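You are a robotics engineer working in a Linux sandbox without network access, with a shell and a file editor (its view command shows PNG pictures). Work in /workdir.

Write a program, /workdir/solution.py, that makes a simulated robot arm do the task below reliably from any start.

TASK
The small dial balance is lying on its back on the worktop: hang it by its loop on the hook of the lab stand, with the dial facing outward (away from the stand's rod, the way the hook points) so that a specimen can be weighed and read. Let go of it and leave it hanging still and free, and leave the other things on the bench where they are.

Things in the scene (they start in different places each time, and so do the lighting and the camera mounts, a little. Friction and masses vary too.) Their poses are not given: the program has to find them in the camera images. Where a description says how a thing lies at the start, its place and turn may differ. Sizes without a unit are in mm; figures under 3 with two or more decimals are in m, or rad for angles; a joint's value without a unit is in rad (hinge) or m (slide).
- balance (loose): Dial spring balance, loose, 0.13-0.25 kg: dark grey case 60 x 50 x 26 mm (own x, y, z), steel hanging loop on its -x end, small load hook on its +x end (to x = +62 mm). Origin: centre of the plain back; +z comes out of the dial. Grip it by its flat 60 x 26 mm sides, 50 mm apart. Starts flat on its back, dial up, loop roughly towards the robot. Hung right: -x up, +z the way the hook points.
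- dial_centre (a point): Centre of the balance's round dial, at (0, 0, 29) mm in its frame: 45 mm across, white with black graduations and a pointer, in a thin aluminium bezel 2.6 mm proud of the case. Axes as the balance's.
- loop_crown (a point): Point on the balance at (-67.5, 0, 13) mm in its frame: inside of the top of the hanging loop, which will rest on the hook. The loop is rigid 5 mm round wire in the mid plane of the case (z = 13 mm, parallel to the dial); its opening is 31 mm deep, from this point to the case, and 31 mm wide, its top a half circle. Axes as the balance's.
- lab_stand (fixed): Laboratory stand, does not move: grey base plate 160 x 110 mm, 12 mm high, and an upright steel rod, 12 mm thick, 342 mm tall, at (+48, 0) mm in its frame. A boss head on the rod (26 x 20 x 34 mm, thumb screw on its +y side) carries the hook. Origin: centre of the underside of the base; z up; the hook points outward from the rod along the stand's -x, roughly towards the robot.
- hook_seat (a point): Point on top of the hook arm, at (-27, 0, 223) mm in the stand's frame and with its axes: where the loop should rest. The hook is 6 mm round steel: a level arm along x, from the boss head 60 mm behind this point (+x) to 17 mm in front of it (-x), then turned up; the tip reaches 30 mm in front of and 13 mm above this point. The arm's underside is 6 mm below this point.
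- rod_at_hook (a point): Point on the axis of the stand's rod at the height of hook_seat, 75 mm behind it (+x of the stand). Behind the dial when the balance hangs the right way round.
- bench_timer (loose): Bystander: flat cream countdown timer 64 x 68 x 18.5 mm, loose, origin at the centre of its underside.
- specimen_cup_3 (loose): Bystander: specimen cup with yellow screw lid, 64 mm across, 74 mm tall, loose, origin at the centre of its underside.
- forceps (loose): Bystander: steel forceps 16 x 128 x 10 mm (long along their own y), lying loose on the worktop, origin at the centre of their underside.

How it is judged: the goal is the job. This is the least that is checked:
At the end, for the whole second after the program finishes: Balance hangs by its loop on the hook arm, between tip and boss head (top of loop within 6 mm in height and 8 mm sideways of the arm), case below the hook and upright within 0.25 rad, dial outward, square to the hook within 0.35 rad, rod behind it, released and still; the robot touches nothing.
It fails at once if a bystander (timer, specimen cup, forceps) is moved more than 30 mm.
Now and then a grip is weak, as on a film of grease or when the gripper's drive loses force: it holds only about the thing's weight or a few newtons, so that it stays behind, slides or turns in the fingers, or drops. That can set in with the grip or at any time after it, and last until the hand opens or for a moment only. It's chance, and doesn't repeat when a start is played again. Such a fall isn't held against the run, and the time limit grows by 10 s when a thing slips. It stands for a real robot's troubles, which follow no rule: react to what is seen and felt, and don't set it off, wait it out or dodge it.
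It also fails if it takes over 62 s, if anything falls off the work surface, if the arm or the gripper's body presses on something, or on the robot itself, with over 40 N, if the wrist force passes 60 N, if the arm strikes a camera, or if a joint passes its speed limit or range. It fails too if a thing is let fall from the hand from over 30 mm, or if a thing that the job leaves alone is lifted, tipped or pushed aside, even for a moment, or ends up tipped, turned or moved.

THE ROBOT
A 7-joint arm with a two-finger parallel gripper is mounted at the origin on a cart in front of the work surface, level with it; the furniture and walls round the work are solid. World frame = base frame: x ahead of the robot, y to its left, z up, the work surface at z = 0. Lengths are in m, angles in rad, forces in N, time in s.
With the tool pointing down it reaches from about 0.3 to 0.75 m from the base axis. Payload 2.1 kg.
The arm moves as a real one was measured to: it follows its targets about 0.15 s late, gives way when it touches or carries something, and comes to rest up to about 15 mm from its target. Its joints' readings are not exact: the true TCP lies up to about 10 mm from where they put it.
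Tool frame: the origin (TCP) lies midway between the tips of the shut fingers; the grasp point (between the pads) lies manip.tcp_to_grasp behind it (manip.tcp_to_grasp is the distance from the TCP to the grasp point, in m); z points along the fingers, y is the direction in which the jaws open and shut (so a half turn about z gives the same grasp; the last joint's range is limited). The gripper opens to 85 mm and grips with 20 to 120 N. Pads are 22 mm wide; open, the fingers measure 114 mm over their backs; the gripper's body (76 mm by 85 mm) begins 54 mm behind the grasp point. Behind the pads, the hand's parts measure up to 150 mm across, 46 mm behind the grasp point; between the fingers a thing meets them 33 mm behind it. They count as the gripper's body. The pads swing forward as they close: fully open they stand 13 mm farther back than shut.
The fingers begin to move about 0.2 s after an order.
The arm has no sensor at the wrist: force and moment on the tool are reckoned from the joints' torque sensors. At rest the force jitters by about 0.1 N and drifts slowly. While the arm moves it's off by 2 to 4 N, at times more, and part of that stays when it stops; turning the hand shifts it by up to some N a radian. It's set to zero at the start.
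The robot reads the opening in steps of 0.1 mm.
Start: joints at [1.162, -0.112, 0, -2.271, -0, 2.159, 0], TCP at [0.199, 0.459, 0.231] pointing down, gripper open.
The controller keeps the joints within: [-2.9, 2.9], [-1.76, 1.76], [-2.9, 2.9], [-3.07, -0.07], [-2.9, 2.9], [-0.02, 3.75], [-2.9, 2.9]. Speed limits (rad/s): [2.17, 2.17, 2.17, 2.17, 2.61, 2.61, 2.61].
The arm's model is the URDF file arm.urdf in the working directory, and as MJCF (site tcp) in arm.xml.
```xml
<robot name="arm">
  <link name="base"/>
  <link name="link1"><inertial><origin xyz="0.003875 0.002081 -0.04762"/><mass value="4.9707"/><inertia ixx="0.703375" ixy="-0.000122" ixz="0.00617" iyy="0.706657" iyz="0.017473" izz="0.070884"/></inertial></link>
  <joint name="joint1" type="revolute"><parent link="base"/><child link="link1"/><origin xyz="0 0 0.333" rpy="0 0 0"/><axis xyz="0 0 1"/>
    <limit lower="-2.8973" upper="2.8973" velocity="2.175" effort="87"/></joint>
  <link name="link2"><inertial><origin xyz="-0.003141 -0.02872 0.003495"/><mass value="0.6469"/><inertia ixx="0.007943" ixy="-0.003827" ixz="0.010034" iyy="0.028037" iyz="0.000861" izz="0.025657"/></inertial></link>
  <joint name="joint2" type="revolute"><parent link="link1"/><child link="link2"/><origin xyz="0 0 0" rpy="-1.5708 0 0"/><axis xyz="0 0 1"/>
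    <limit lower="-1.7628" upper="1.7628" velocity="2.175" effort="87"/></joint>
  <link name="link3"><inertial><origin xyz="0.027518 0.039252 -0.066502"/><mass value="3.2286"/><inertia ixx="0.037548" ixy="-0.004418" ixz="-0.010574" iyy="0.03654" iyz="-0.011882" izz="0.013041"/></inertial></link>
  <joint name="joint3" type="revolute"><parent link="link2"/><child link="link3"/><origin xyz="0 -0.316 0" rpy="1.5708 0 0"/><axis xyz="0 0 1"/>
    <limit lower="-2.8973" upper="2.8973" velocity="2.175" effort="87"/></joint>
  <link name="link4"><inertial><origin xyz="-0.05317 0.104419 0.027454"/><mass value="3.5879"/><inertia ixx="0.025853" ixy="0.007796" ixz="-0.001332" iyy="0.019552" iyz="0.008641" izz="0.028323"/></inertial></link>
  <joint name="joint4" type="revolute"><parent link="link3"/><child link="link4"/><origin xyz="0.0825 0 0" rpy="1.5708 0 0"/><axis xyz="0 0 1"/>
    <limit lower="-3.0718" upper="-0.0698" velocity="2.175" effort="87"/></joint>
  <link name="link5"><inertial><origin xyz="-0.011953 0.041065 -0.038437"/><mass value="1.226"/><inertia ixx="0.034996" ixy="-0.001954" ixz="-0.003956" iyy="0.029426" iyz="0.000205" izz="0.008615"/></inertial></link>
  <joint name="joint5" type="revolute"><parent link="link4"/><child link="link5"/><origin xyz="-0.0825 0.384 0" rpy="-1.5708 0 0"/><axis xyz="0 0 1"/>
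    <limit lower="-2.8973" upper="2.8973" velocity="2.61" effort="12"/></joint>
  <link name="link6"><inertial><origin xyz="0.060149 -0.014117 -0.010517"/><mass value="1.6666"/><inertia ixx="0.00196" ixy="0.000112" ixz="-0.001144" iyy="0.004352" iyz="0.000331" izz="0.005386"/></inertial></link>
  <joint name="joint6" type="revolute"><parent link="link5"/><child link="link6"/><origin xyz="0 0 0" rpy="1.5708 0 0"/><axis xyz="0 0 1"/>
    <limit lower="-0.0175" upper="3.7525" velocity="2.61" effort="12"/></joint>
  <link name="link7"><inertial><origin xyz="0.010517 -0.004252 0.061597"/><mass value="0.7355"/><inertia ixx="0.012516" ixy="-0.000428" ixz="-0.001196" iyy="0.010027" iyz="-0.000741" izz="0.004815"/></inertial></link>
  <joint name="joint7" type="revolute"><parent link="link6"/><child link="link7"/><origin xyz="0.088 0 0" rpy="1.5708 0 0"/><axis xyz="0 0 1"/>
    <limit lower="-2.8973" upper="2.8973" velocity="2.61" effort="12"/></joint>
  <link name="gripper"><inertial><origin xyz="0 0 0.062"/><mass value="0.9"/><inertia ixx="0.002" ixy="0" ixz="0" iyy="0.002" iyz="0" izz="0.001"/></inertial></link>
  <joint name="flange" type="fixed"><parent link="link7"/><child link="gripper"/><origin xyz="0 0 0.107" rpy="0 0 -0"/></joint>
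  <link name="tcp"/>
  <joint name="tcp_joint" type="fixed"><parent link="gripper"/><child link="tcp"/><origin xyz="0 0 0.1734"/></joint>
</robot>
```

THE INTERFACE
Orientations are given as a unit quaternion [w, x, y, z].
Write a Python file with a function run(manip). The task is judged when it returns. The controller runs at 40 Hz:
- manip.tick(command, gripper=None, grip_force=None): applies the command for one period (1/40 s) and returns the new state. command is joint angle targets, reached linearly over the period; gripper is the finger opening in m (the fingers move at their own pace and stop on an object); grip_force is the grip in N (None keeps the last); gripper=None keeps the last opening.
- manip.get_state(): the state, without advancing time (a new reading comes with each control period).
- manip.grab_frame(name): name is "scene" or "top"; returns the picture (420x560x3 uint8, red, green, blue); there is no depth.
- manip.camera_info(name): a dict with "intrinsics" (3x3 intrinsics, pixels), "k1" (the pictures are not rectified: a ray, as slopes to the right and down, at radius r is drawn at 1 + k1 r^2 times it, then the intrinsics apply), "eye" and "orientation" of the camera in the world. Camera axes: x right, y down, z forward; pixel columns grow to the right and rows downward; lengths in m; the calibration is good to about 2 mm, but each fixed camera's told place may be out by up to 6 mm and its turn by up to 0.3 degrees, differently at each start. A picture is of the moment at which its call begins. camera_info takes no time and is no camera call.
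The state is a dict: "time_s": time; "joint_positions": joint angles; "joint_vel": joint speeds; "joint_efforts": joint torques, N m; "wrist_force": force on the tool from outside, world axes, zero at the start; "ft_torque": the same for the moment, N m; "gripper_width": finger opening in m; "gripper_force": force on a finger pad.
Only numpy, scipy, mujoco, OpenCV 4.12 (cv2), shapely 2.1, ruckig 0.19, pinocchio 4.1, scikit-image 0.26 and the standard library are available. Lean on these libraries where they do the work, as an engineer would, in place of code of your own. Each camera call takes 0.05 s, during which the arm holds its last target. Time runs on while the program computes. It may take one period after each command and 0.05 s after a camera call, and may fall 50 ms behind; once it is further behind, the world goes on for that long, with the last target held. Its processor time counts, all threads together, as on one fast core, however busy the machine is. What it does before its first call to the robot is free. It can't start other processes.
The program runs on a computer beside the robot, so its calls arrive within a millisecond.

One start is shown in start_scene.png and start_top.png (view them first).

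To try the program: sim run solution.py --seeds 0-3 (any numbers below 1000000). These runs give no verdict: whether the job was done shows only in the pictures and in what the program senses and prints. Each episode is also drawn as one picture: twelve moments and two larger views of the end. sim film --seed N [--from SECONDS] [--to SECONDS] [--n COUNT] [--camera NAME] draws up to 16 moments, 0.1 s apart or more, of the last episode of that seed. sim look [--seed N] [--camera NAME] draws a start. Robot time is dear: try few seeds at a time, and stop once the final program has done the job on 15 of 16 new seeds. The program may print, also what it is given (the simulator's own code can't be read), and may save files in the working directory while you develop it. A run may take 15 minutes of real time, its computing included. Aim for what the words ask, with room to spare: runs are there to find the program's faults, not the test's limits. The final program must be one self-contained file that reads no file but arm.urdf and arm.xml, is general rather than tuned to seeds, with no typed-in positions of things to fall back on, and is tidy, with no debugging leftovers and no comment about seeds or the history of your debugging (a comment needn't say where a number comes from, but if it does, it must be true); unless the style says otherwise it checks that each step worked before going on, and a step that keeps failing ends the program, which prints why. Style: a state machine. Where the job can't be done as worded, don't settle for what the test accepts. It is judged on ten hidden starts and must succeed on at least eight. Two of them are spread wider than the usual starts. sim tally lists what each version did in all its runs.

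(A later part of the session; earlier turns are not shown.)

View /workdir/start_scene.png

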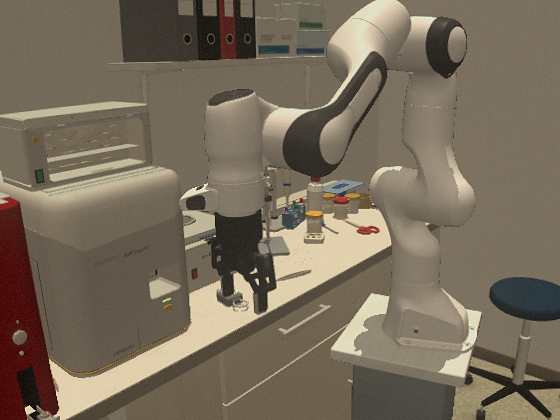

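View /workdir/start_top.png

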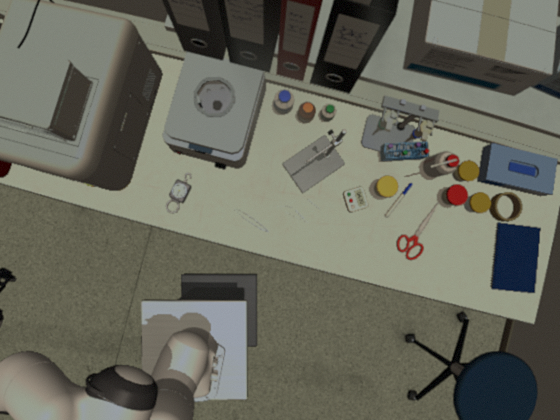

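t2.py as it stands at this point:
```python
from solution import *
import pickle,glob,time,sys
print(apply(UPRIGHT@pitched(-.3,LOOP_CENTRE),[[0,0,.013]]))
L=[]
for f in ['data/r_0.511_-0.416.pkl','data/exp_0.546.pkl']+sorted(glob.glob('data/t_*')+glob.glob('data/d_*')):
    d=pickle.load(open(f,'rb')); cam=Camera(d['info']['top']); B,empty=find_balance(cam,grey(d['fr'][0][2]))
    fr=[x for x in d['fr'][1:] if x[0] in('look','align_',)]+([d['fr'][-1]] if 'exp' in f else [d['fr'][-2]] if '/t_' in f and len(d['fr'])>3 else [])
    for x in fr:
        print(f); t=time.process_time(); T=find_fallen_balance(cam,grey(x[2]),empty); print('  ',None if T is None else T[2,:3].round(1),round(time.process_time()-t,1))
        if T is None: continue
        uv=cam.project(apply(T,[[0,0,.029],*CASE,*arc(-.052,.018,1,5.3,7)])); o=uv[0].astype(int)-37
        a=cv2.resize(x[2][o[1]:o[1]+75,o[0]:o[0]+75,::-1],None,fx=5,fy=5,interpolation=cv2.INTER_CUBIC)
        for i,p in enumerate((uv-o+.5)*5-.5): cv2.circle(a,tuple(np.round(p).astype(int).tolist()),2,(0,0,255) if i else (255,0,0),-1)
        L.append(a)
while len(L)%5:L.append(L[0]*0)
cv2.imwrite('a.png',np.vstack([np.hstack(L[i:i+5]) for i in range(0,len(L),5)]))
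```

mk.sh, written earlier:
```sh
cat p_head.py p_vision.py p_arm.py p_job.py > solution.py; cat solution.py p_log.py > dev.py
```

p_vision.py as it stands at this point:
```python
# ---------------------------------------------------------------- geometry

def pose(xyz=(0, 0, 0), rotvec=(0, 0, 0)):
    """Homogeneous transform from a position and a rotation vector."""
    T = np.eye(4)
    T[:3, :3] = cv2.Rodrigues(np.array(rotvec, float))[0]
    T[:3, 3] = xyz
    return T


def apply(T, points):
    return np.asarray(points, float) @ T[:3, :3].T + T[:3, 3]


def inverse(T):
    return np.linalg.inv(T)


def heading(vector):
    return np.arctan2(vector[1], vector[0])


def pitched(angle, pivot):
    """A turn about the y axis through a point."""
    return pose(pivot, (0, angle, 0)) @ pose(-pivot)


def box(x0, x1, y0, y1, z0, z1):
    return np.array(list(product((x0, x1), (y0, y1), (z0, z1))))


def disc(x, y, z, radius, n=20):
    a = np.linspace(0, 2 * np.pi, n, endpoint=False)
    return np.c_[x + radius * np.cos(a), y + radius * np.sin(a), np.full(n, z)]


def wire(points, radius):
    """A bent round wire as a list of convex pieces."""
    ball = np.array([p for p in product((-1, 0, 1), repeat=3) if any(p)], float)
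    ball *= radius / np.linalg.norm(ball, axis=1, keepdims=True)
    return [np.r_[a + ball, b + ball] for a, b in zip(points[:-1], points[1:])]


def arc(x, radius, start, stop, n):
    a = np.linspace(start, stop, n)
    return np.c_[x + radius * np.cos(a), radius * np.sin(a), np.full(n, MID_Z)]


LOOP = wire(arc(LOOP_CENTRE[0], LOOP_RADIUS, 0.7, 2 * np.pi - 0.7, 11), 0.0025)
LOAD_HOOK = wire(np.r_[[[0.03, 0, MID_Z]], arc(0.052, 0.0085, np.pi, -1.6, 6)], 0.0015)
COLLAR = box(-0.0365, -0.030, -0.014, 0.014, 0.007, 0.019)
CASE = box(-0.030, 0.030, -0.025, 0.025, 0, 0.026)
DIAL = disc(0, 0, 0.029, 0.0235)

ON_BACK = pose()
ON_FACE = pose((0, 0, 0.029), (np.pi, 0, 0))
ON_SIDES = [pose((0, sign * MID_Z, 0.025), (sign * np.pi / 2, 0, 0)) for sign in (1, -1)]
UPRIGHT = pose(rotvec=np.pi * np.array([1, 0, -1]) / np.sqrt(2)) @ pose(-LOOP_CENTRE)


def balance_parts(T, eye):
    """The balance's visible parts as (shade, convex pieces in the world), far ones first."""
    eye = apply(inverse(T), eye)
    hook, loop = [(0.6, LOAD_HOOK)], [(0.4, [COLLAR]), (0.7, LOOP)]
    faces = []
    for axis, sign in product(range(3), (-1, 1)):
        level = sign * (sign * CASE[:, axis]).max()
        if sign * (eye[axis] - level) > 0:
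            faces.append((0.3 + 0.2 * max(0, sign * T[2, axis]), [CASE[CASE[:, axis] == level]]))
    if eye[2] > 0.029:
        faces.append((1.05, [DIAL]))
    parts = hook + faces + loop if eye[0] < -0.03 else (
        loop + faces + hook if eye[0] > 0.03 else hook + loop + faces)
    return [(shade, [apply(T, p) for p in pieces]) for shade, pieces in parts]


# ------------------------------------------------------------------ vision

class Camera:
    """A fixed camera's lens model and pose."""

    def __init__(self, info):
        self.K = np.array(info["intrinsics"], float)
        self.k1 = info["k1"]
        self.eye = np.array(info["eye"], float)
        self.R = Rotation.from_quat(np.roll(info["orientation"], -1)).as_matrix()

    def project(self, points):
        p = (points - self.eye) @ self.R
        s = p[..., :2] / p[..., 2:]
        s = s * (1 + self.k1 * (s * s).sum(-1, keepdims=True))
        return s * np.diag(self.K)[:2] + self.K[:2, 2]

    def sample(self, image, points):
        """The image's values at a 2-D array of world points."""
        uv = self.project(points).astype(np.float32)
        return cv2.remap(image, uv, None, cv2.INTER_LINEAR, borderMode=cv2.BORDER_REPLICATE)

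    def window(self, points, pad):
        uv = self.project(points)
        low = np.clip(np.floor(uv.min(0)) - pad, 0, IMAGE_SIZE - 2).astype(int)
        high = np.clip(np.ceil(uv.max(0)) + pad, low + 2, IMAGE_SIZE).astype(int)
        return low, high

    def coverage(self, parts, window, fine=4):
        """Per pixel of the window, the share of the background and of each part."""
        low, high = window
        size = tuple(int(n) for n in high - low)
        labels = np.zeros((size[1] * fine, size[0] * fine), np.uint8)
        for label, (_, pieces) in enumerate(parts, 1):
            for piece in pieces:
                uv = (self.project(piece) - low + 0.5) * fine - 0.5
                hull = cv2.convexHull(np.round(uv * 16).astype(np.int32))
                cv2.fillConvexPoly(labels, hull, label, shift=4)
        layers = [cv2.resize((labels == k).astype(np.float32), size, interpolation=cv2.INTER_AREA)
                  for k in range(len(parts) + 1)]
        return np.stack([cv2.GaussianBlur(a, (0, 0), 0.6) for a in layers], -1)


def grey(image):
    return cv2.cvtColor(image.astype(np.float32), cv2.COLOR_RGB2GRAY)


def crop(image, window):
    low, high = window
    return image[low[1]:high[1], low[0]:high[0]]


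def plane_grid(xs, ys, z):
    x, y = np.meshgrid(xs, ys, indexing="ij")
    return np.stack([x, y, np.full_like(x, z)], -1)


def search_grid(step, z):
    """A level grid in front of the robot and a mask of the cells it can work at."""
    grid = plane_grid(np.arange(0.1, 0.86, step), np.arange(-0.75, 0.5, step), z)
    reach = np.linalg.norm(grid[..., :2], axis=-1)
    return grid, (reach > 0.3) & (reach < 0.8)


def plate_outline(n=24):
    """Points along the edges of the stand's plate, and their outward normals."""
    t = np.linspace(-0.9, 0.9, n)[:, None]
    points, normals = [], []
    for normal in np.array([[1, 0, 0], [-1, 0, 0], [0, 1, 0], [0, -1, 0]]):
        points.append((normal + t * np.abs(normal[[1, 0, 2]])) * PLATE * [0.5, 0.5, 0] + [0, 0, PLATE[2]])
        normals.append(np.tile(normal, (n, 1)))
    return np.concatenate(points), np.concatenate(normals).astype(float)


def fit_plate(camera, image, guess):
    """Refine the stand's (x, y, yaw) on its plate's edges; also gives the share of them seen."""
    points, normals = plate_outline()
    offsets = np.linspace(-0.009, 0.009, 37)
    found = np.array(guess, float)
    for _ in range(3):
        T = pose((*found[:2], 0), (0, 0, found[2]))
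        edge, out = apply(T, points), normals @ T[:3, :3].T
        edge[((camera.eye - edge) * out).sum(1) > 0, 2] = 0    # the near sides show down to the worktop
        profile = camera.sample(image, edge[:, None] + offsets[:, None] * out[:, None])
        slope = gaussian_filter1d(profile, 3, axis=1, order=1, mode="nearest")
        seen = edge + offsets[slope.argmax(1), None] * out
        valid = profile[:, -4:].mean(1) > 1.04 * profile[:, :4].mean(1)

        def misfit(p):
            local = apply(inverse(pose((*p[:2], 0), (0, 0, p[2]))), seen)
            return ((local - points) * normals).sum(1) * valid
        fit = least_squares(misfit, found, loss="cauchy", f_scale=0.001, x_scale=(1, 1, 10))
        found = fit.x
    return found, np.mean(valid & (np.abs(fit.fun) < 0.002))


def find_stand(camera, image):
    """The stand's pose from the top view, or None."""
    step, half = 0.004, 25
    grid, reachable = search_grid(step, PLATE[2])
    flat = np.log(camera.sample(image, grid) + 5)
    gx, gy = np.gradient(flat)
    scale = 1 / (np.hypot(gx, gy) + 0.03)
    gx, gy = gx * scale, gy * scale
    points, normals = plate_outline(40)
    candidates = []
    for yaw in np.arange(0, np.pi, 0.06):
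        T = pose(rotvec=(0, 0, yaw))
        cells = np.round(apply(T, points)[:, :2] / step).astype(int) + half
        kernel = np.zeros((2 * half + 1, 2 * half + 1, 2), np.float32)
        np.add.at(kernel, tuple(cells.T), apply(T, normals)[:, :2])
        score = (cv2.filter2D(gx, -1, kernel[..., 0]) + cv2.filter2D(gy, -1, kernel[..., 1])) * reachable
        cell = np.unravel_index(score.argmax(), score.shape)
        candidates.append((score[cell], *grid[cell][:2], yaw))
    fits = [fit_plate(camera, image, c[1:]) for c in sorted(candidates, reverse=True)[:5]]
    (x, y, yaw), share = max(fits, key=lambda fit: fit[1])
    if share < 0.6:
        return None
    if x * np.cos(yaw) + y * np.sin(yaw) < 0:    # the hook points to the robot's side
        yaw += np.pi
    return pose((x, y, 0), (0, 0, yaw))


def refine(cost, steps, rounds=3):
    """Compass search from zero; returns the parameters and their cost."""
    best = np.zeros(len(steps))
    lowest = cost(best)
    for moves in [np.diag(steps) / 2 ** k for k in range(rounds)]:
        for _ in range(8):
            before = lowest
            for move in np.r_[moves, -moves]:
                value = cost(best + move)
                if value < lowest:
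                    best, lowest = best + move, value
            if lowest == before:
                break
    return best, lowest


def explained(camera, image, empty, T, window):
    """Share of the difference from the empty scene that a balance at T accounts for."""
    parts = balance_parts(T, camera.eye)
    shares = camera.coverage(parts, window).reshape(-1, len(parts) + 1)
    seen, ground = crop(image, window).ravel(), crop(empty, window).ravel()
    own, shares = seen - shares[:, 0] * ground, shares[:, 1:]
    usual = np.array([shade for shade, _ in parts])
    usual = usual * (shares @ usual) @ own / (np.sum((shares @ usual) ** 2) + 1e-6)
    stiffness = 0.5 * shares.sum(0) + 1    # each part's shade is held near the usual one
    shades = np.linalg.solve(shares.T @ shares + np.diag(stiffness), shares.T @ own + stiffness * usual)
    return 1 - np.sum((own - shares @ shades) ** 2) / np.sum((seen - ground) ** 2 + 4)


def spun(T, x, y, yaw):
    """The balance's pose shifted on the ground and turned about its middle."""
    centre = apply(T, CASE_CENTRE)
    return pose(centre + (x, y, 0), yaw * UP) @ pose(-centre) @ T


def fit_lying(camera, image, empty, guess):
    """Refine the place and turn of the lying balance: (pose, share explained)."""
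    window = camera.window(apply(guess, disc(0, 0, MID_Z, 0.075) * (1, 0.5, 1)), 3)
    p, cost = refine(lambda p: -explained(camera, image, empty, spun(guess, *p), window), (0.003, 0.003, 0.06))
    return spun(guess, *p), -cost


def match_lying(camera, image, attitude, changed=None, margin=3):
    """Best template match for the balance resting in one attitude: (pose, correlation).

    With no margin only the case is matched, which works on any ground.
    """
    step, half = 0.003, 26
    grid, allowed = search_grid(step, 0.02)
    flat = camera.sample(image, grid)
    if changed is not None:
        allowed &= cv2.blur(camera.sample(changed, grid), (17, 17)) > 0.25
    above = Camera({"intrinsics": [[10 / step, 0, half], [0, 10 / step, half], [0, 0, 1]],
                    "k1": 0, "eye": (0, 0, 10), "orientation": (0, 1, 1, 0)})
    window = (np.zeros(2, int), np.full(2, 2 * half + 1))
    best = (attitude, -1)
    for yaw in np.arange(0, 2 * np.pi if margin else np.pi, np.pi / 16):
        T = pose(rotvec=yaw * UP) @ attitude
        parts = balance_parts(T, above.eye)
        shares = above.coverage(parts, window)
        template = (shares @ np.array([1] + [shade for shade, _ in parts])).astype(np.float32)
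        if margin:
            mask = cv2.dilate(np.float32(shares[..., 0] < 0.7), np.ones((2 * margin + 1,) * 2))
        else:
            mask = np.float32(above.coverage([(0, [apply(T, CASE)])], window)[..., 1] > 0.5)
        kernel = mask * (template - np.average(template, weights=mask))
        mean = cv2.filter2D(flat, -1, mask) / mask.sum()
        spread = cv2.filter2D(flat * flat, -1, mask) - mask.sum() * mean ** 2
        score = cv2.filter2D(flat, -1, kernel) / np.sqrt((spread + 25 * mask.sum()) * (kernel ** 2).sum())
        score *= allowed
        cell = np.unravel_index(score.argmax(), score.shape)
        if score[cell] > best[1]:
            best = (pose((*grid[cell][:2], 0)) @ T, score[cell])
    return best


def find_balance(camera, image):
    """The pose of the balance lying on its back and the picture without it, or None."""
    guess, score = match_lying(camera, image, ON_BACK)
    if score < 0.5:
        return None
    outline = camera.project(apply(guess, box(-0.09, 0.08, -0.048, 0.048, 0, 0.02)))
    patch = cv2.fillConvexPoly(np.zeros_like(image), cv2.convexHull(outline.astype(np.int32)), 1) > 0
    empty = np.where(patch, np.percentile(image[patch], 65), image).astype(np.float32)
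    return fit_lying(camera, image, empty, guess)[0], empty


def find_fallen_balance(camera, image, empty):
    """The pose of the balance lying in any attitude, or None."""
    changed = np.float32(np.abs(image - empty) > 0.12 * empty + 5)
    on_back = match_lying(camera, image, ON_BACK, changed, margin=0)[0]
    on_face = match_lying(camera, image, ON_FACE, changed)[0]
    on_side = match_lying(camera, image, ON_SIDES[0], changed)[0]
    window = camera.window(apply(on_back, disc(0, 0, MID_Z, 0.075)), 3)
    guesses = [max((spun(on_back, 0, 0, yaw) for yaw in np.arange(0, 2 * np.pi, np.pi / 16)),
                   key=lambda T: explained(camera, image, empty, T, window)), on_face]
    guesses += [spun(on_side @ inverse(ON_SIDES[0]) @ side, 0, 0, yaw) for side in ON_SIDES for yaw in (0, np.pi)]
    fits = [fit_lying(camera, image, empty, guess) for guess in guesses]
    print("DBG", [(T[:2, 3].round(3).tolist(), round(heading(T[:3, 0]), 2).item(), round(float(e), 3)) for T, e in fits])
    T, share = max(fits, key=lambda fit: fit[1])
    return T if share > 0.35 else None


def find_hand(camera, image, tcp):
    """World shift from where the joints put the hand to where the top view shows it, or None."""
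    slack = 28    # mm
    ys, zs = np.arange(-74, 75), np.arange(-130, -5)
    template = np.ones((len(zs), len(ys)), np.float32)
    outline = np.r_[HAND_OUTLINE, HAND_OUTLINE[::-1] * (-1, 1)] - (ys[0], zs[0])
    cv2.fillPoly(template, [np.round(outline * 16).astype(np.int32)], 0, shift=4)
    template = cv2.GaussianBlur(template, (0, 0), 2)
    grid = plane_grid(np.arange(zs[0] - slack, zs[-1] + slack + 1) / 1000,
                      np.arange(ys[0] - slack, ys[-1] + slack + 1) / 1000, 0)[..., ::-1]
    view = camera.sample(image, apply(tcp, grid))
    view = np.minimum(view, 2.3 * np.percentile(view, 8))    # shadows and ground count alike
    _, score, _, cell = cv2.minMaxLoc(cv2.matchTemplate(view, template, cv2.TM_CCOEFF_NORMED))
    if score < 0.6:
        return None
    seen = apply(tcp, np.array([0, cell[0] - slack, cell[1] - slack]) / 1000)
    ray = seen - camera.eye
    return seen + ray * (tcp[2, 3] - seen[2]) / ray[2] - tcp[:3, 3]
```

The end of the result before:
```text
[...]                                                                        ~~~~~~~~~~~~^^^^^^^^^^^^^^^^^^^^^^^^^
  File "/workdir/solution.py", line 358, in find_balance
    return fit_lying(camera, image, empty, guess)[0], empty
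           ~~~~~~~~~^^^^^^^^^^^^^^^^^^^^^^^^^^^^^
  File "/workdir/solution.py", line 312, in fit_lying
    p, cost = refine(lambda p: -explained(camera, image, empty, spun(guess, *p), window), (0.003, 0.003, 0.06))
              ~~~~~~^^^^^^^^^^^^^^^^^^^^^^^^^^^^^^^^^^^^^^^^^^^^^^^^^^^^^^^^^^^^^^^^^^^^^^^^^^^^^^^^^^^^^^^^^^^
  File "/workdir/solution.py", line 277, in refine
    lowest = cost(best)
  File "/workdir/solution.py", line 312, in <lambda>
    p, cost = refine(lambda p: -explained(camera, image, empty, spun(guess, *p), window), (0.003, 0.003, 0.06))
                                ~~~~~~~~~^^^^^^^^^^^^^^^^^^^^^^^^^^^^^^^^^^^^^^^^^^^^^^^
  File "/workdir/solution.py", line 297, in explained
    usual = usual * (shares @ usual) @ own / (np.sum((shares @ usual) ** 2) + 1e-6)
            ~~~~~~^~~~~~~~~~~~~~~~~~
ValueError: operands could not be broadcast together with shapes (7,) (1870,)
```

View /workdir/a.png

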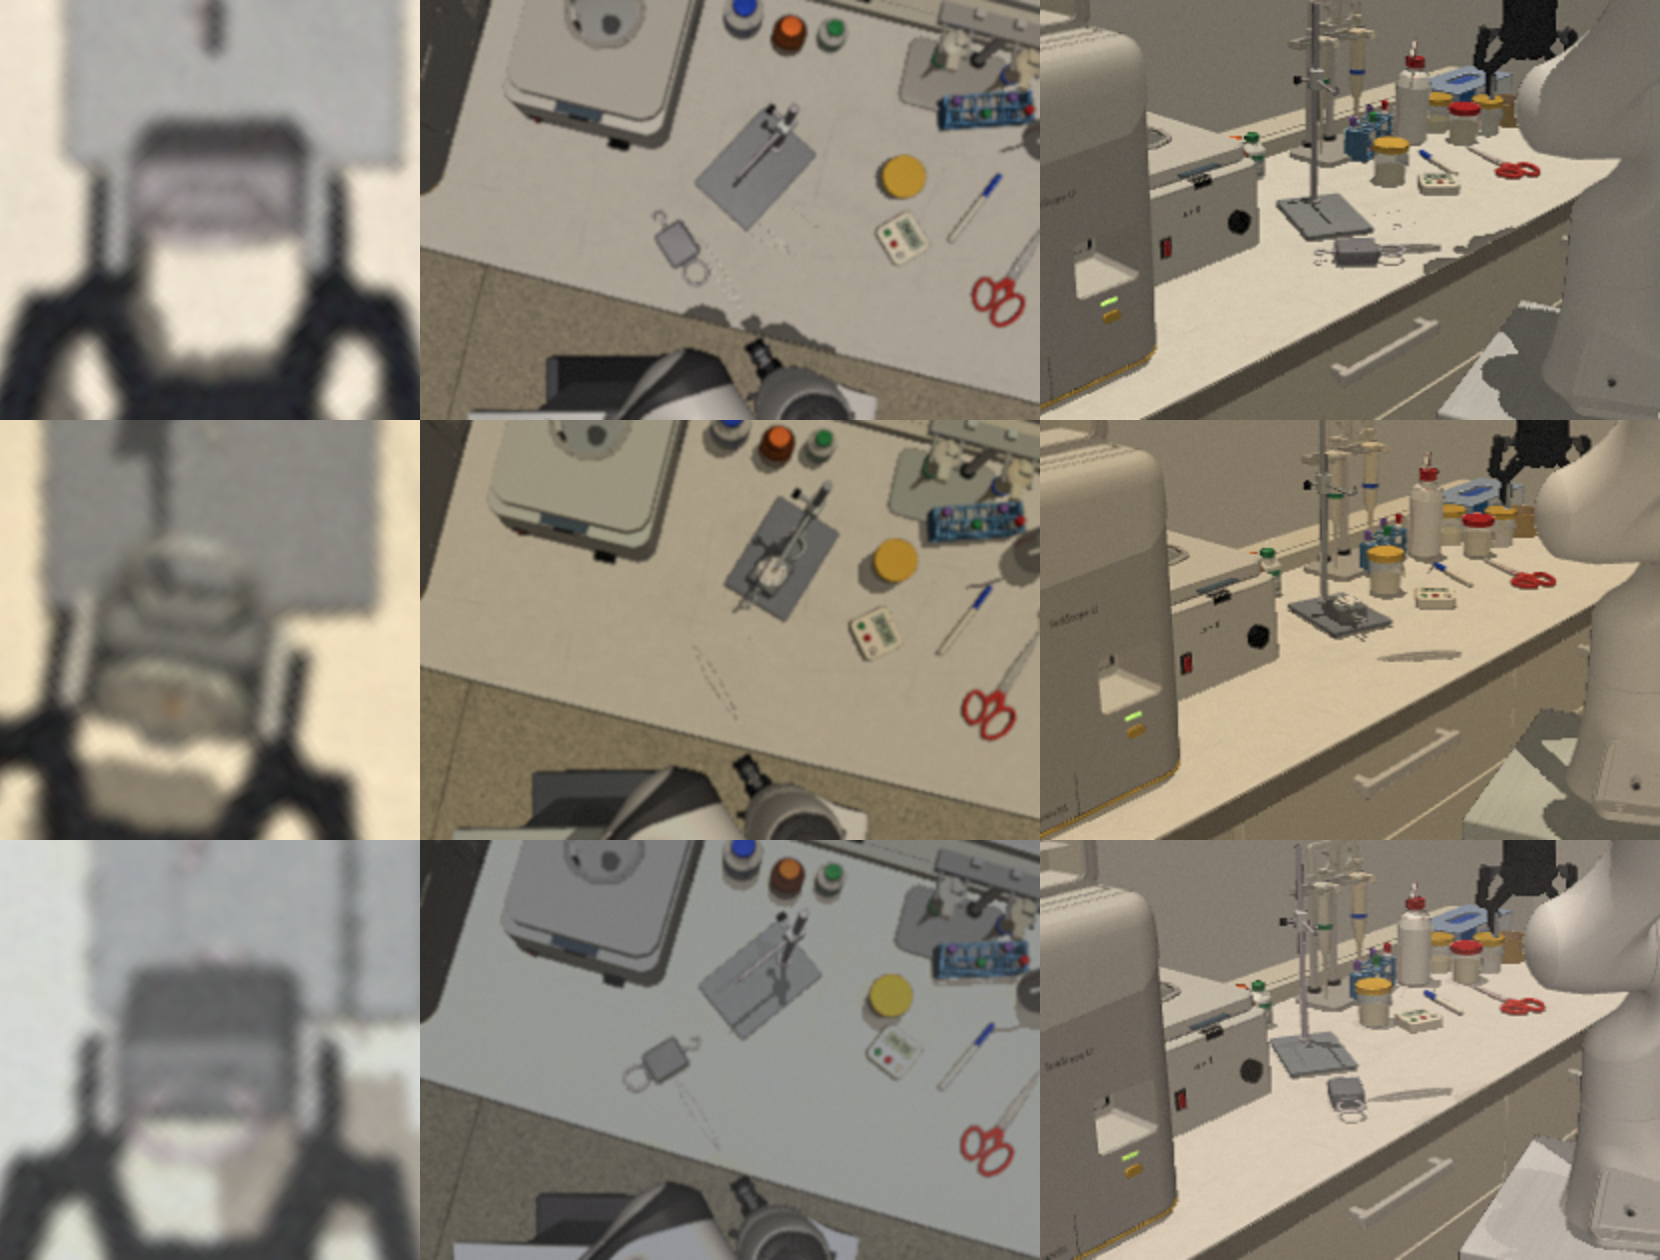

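```bash
cd /workdir; sed -i 's|usual = usual \* (shares @ usual) @ own / |usual *= (shares @ usual) @ own / |' p_vision.py; sh mk.sh; OMP_NUM_THREADS=1 python3 t2.py
```

View /workdir/a.png

```text
[[-1.53670507e-02 -5.63257204e-18 -4.96774974e-02]]
data/r_0.511_-0.416.pkl
DBG [([0.47, -0.004], -0.21, 0.721), ([0.13, 0.416], 0.08, 0.241), ([0.457, -0.012], -1.2, 0.666), ([0.433, -0.02], 1.94, 0.684), ([0.433, -0.02], -1.23, 0.681), ([0.457, -0.01], 1.94, 0.669)]
   [0. 0. 1.] 2.9
data/exp_0.546.pkl
DBG [([0.354, -0.15], 2.14, 0.266), ([0.327, -0.088], -2.55, 0.303), ([0.19, -0.216], -0.35, 0.745), ([0.177, -0.239], 2.8, 0.772), ([0.181, -0.24], -0.35, 0.779), ([0.185, -0.214], 2.81, 0.742)]
   [ 0. -1.  0.] 3.1
data/t_0.517_-0.294.pkl
DBG [([0.152, -0.448], -1.46, 0.329), ([0.405, -0.174], 0.56, 0.873), ([0.227, -0.228], -2.26, 0.394), ([0.207, -0.209], 0.95, 0.404), ([0.207, -0.211], -2.26, 0.406), ([0.228, -0.227], 0.86, 0.395)]
   [ 0.  0. -1.] 2.4
data/t_0.546_-0.340.pkl
DBG [([0.489, 0.047], 0.18, 0.915), ([0.216, -0.289], -2.57, 0.419), ([0.46, 0.037], 1.75, 0.586), ([0.476, 0.039], -1.28, 0.554), ([0.477, 0.038], 1.59, 0.567), ([0.459, 0.036], -1.36, 0.581)]
   [0. 0. 1.] 2.7
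data/t_0.546_-0.340.pkl
DBG [([0.524, -0.323], -0.86, 0.742), ([0.216, -0.291], -2.51, 0.403), ([0.216, -0.274], 0.59, 0.56), ([0.227, -0.299], -2.57, 0.542), ([0.23, -0.297], 0.57, 0.55), ([0.216, -0.274], -2.55, 0.543)]
   [0. 0. 1.] 2.8
data/t_0.564_-0.306.pkl
DBG [([0.125, -0.436], 3.01, 0.336), ([0.438, -0.166], -1.0, 0.94), ([0.238, -0.213], -2.22, 0.385), ([0.218, -0.195], 0.95, 0.387), ([0.217, -0.196], -2.19, 0.392), ([0.239, -0.212], 0.92, 0.383)]
   [ 0.  0. -1.] 2.6
```

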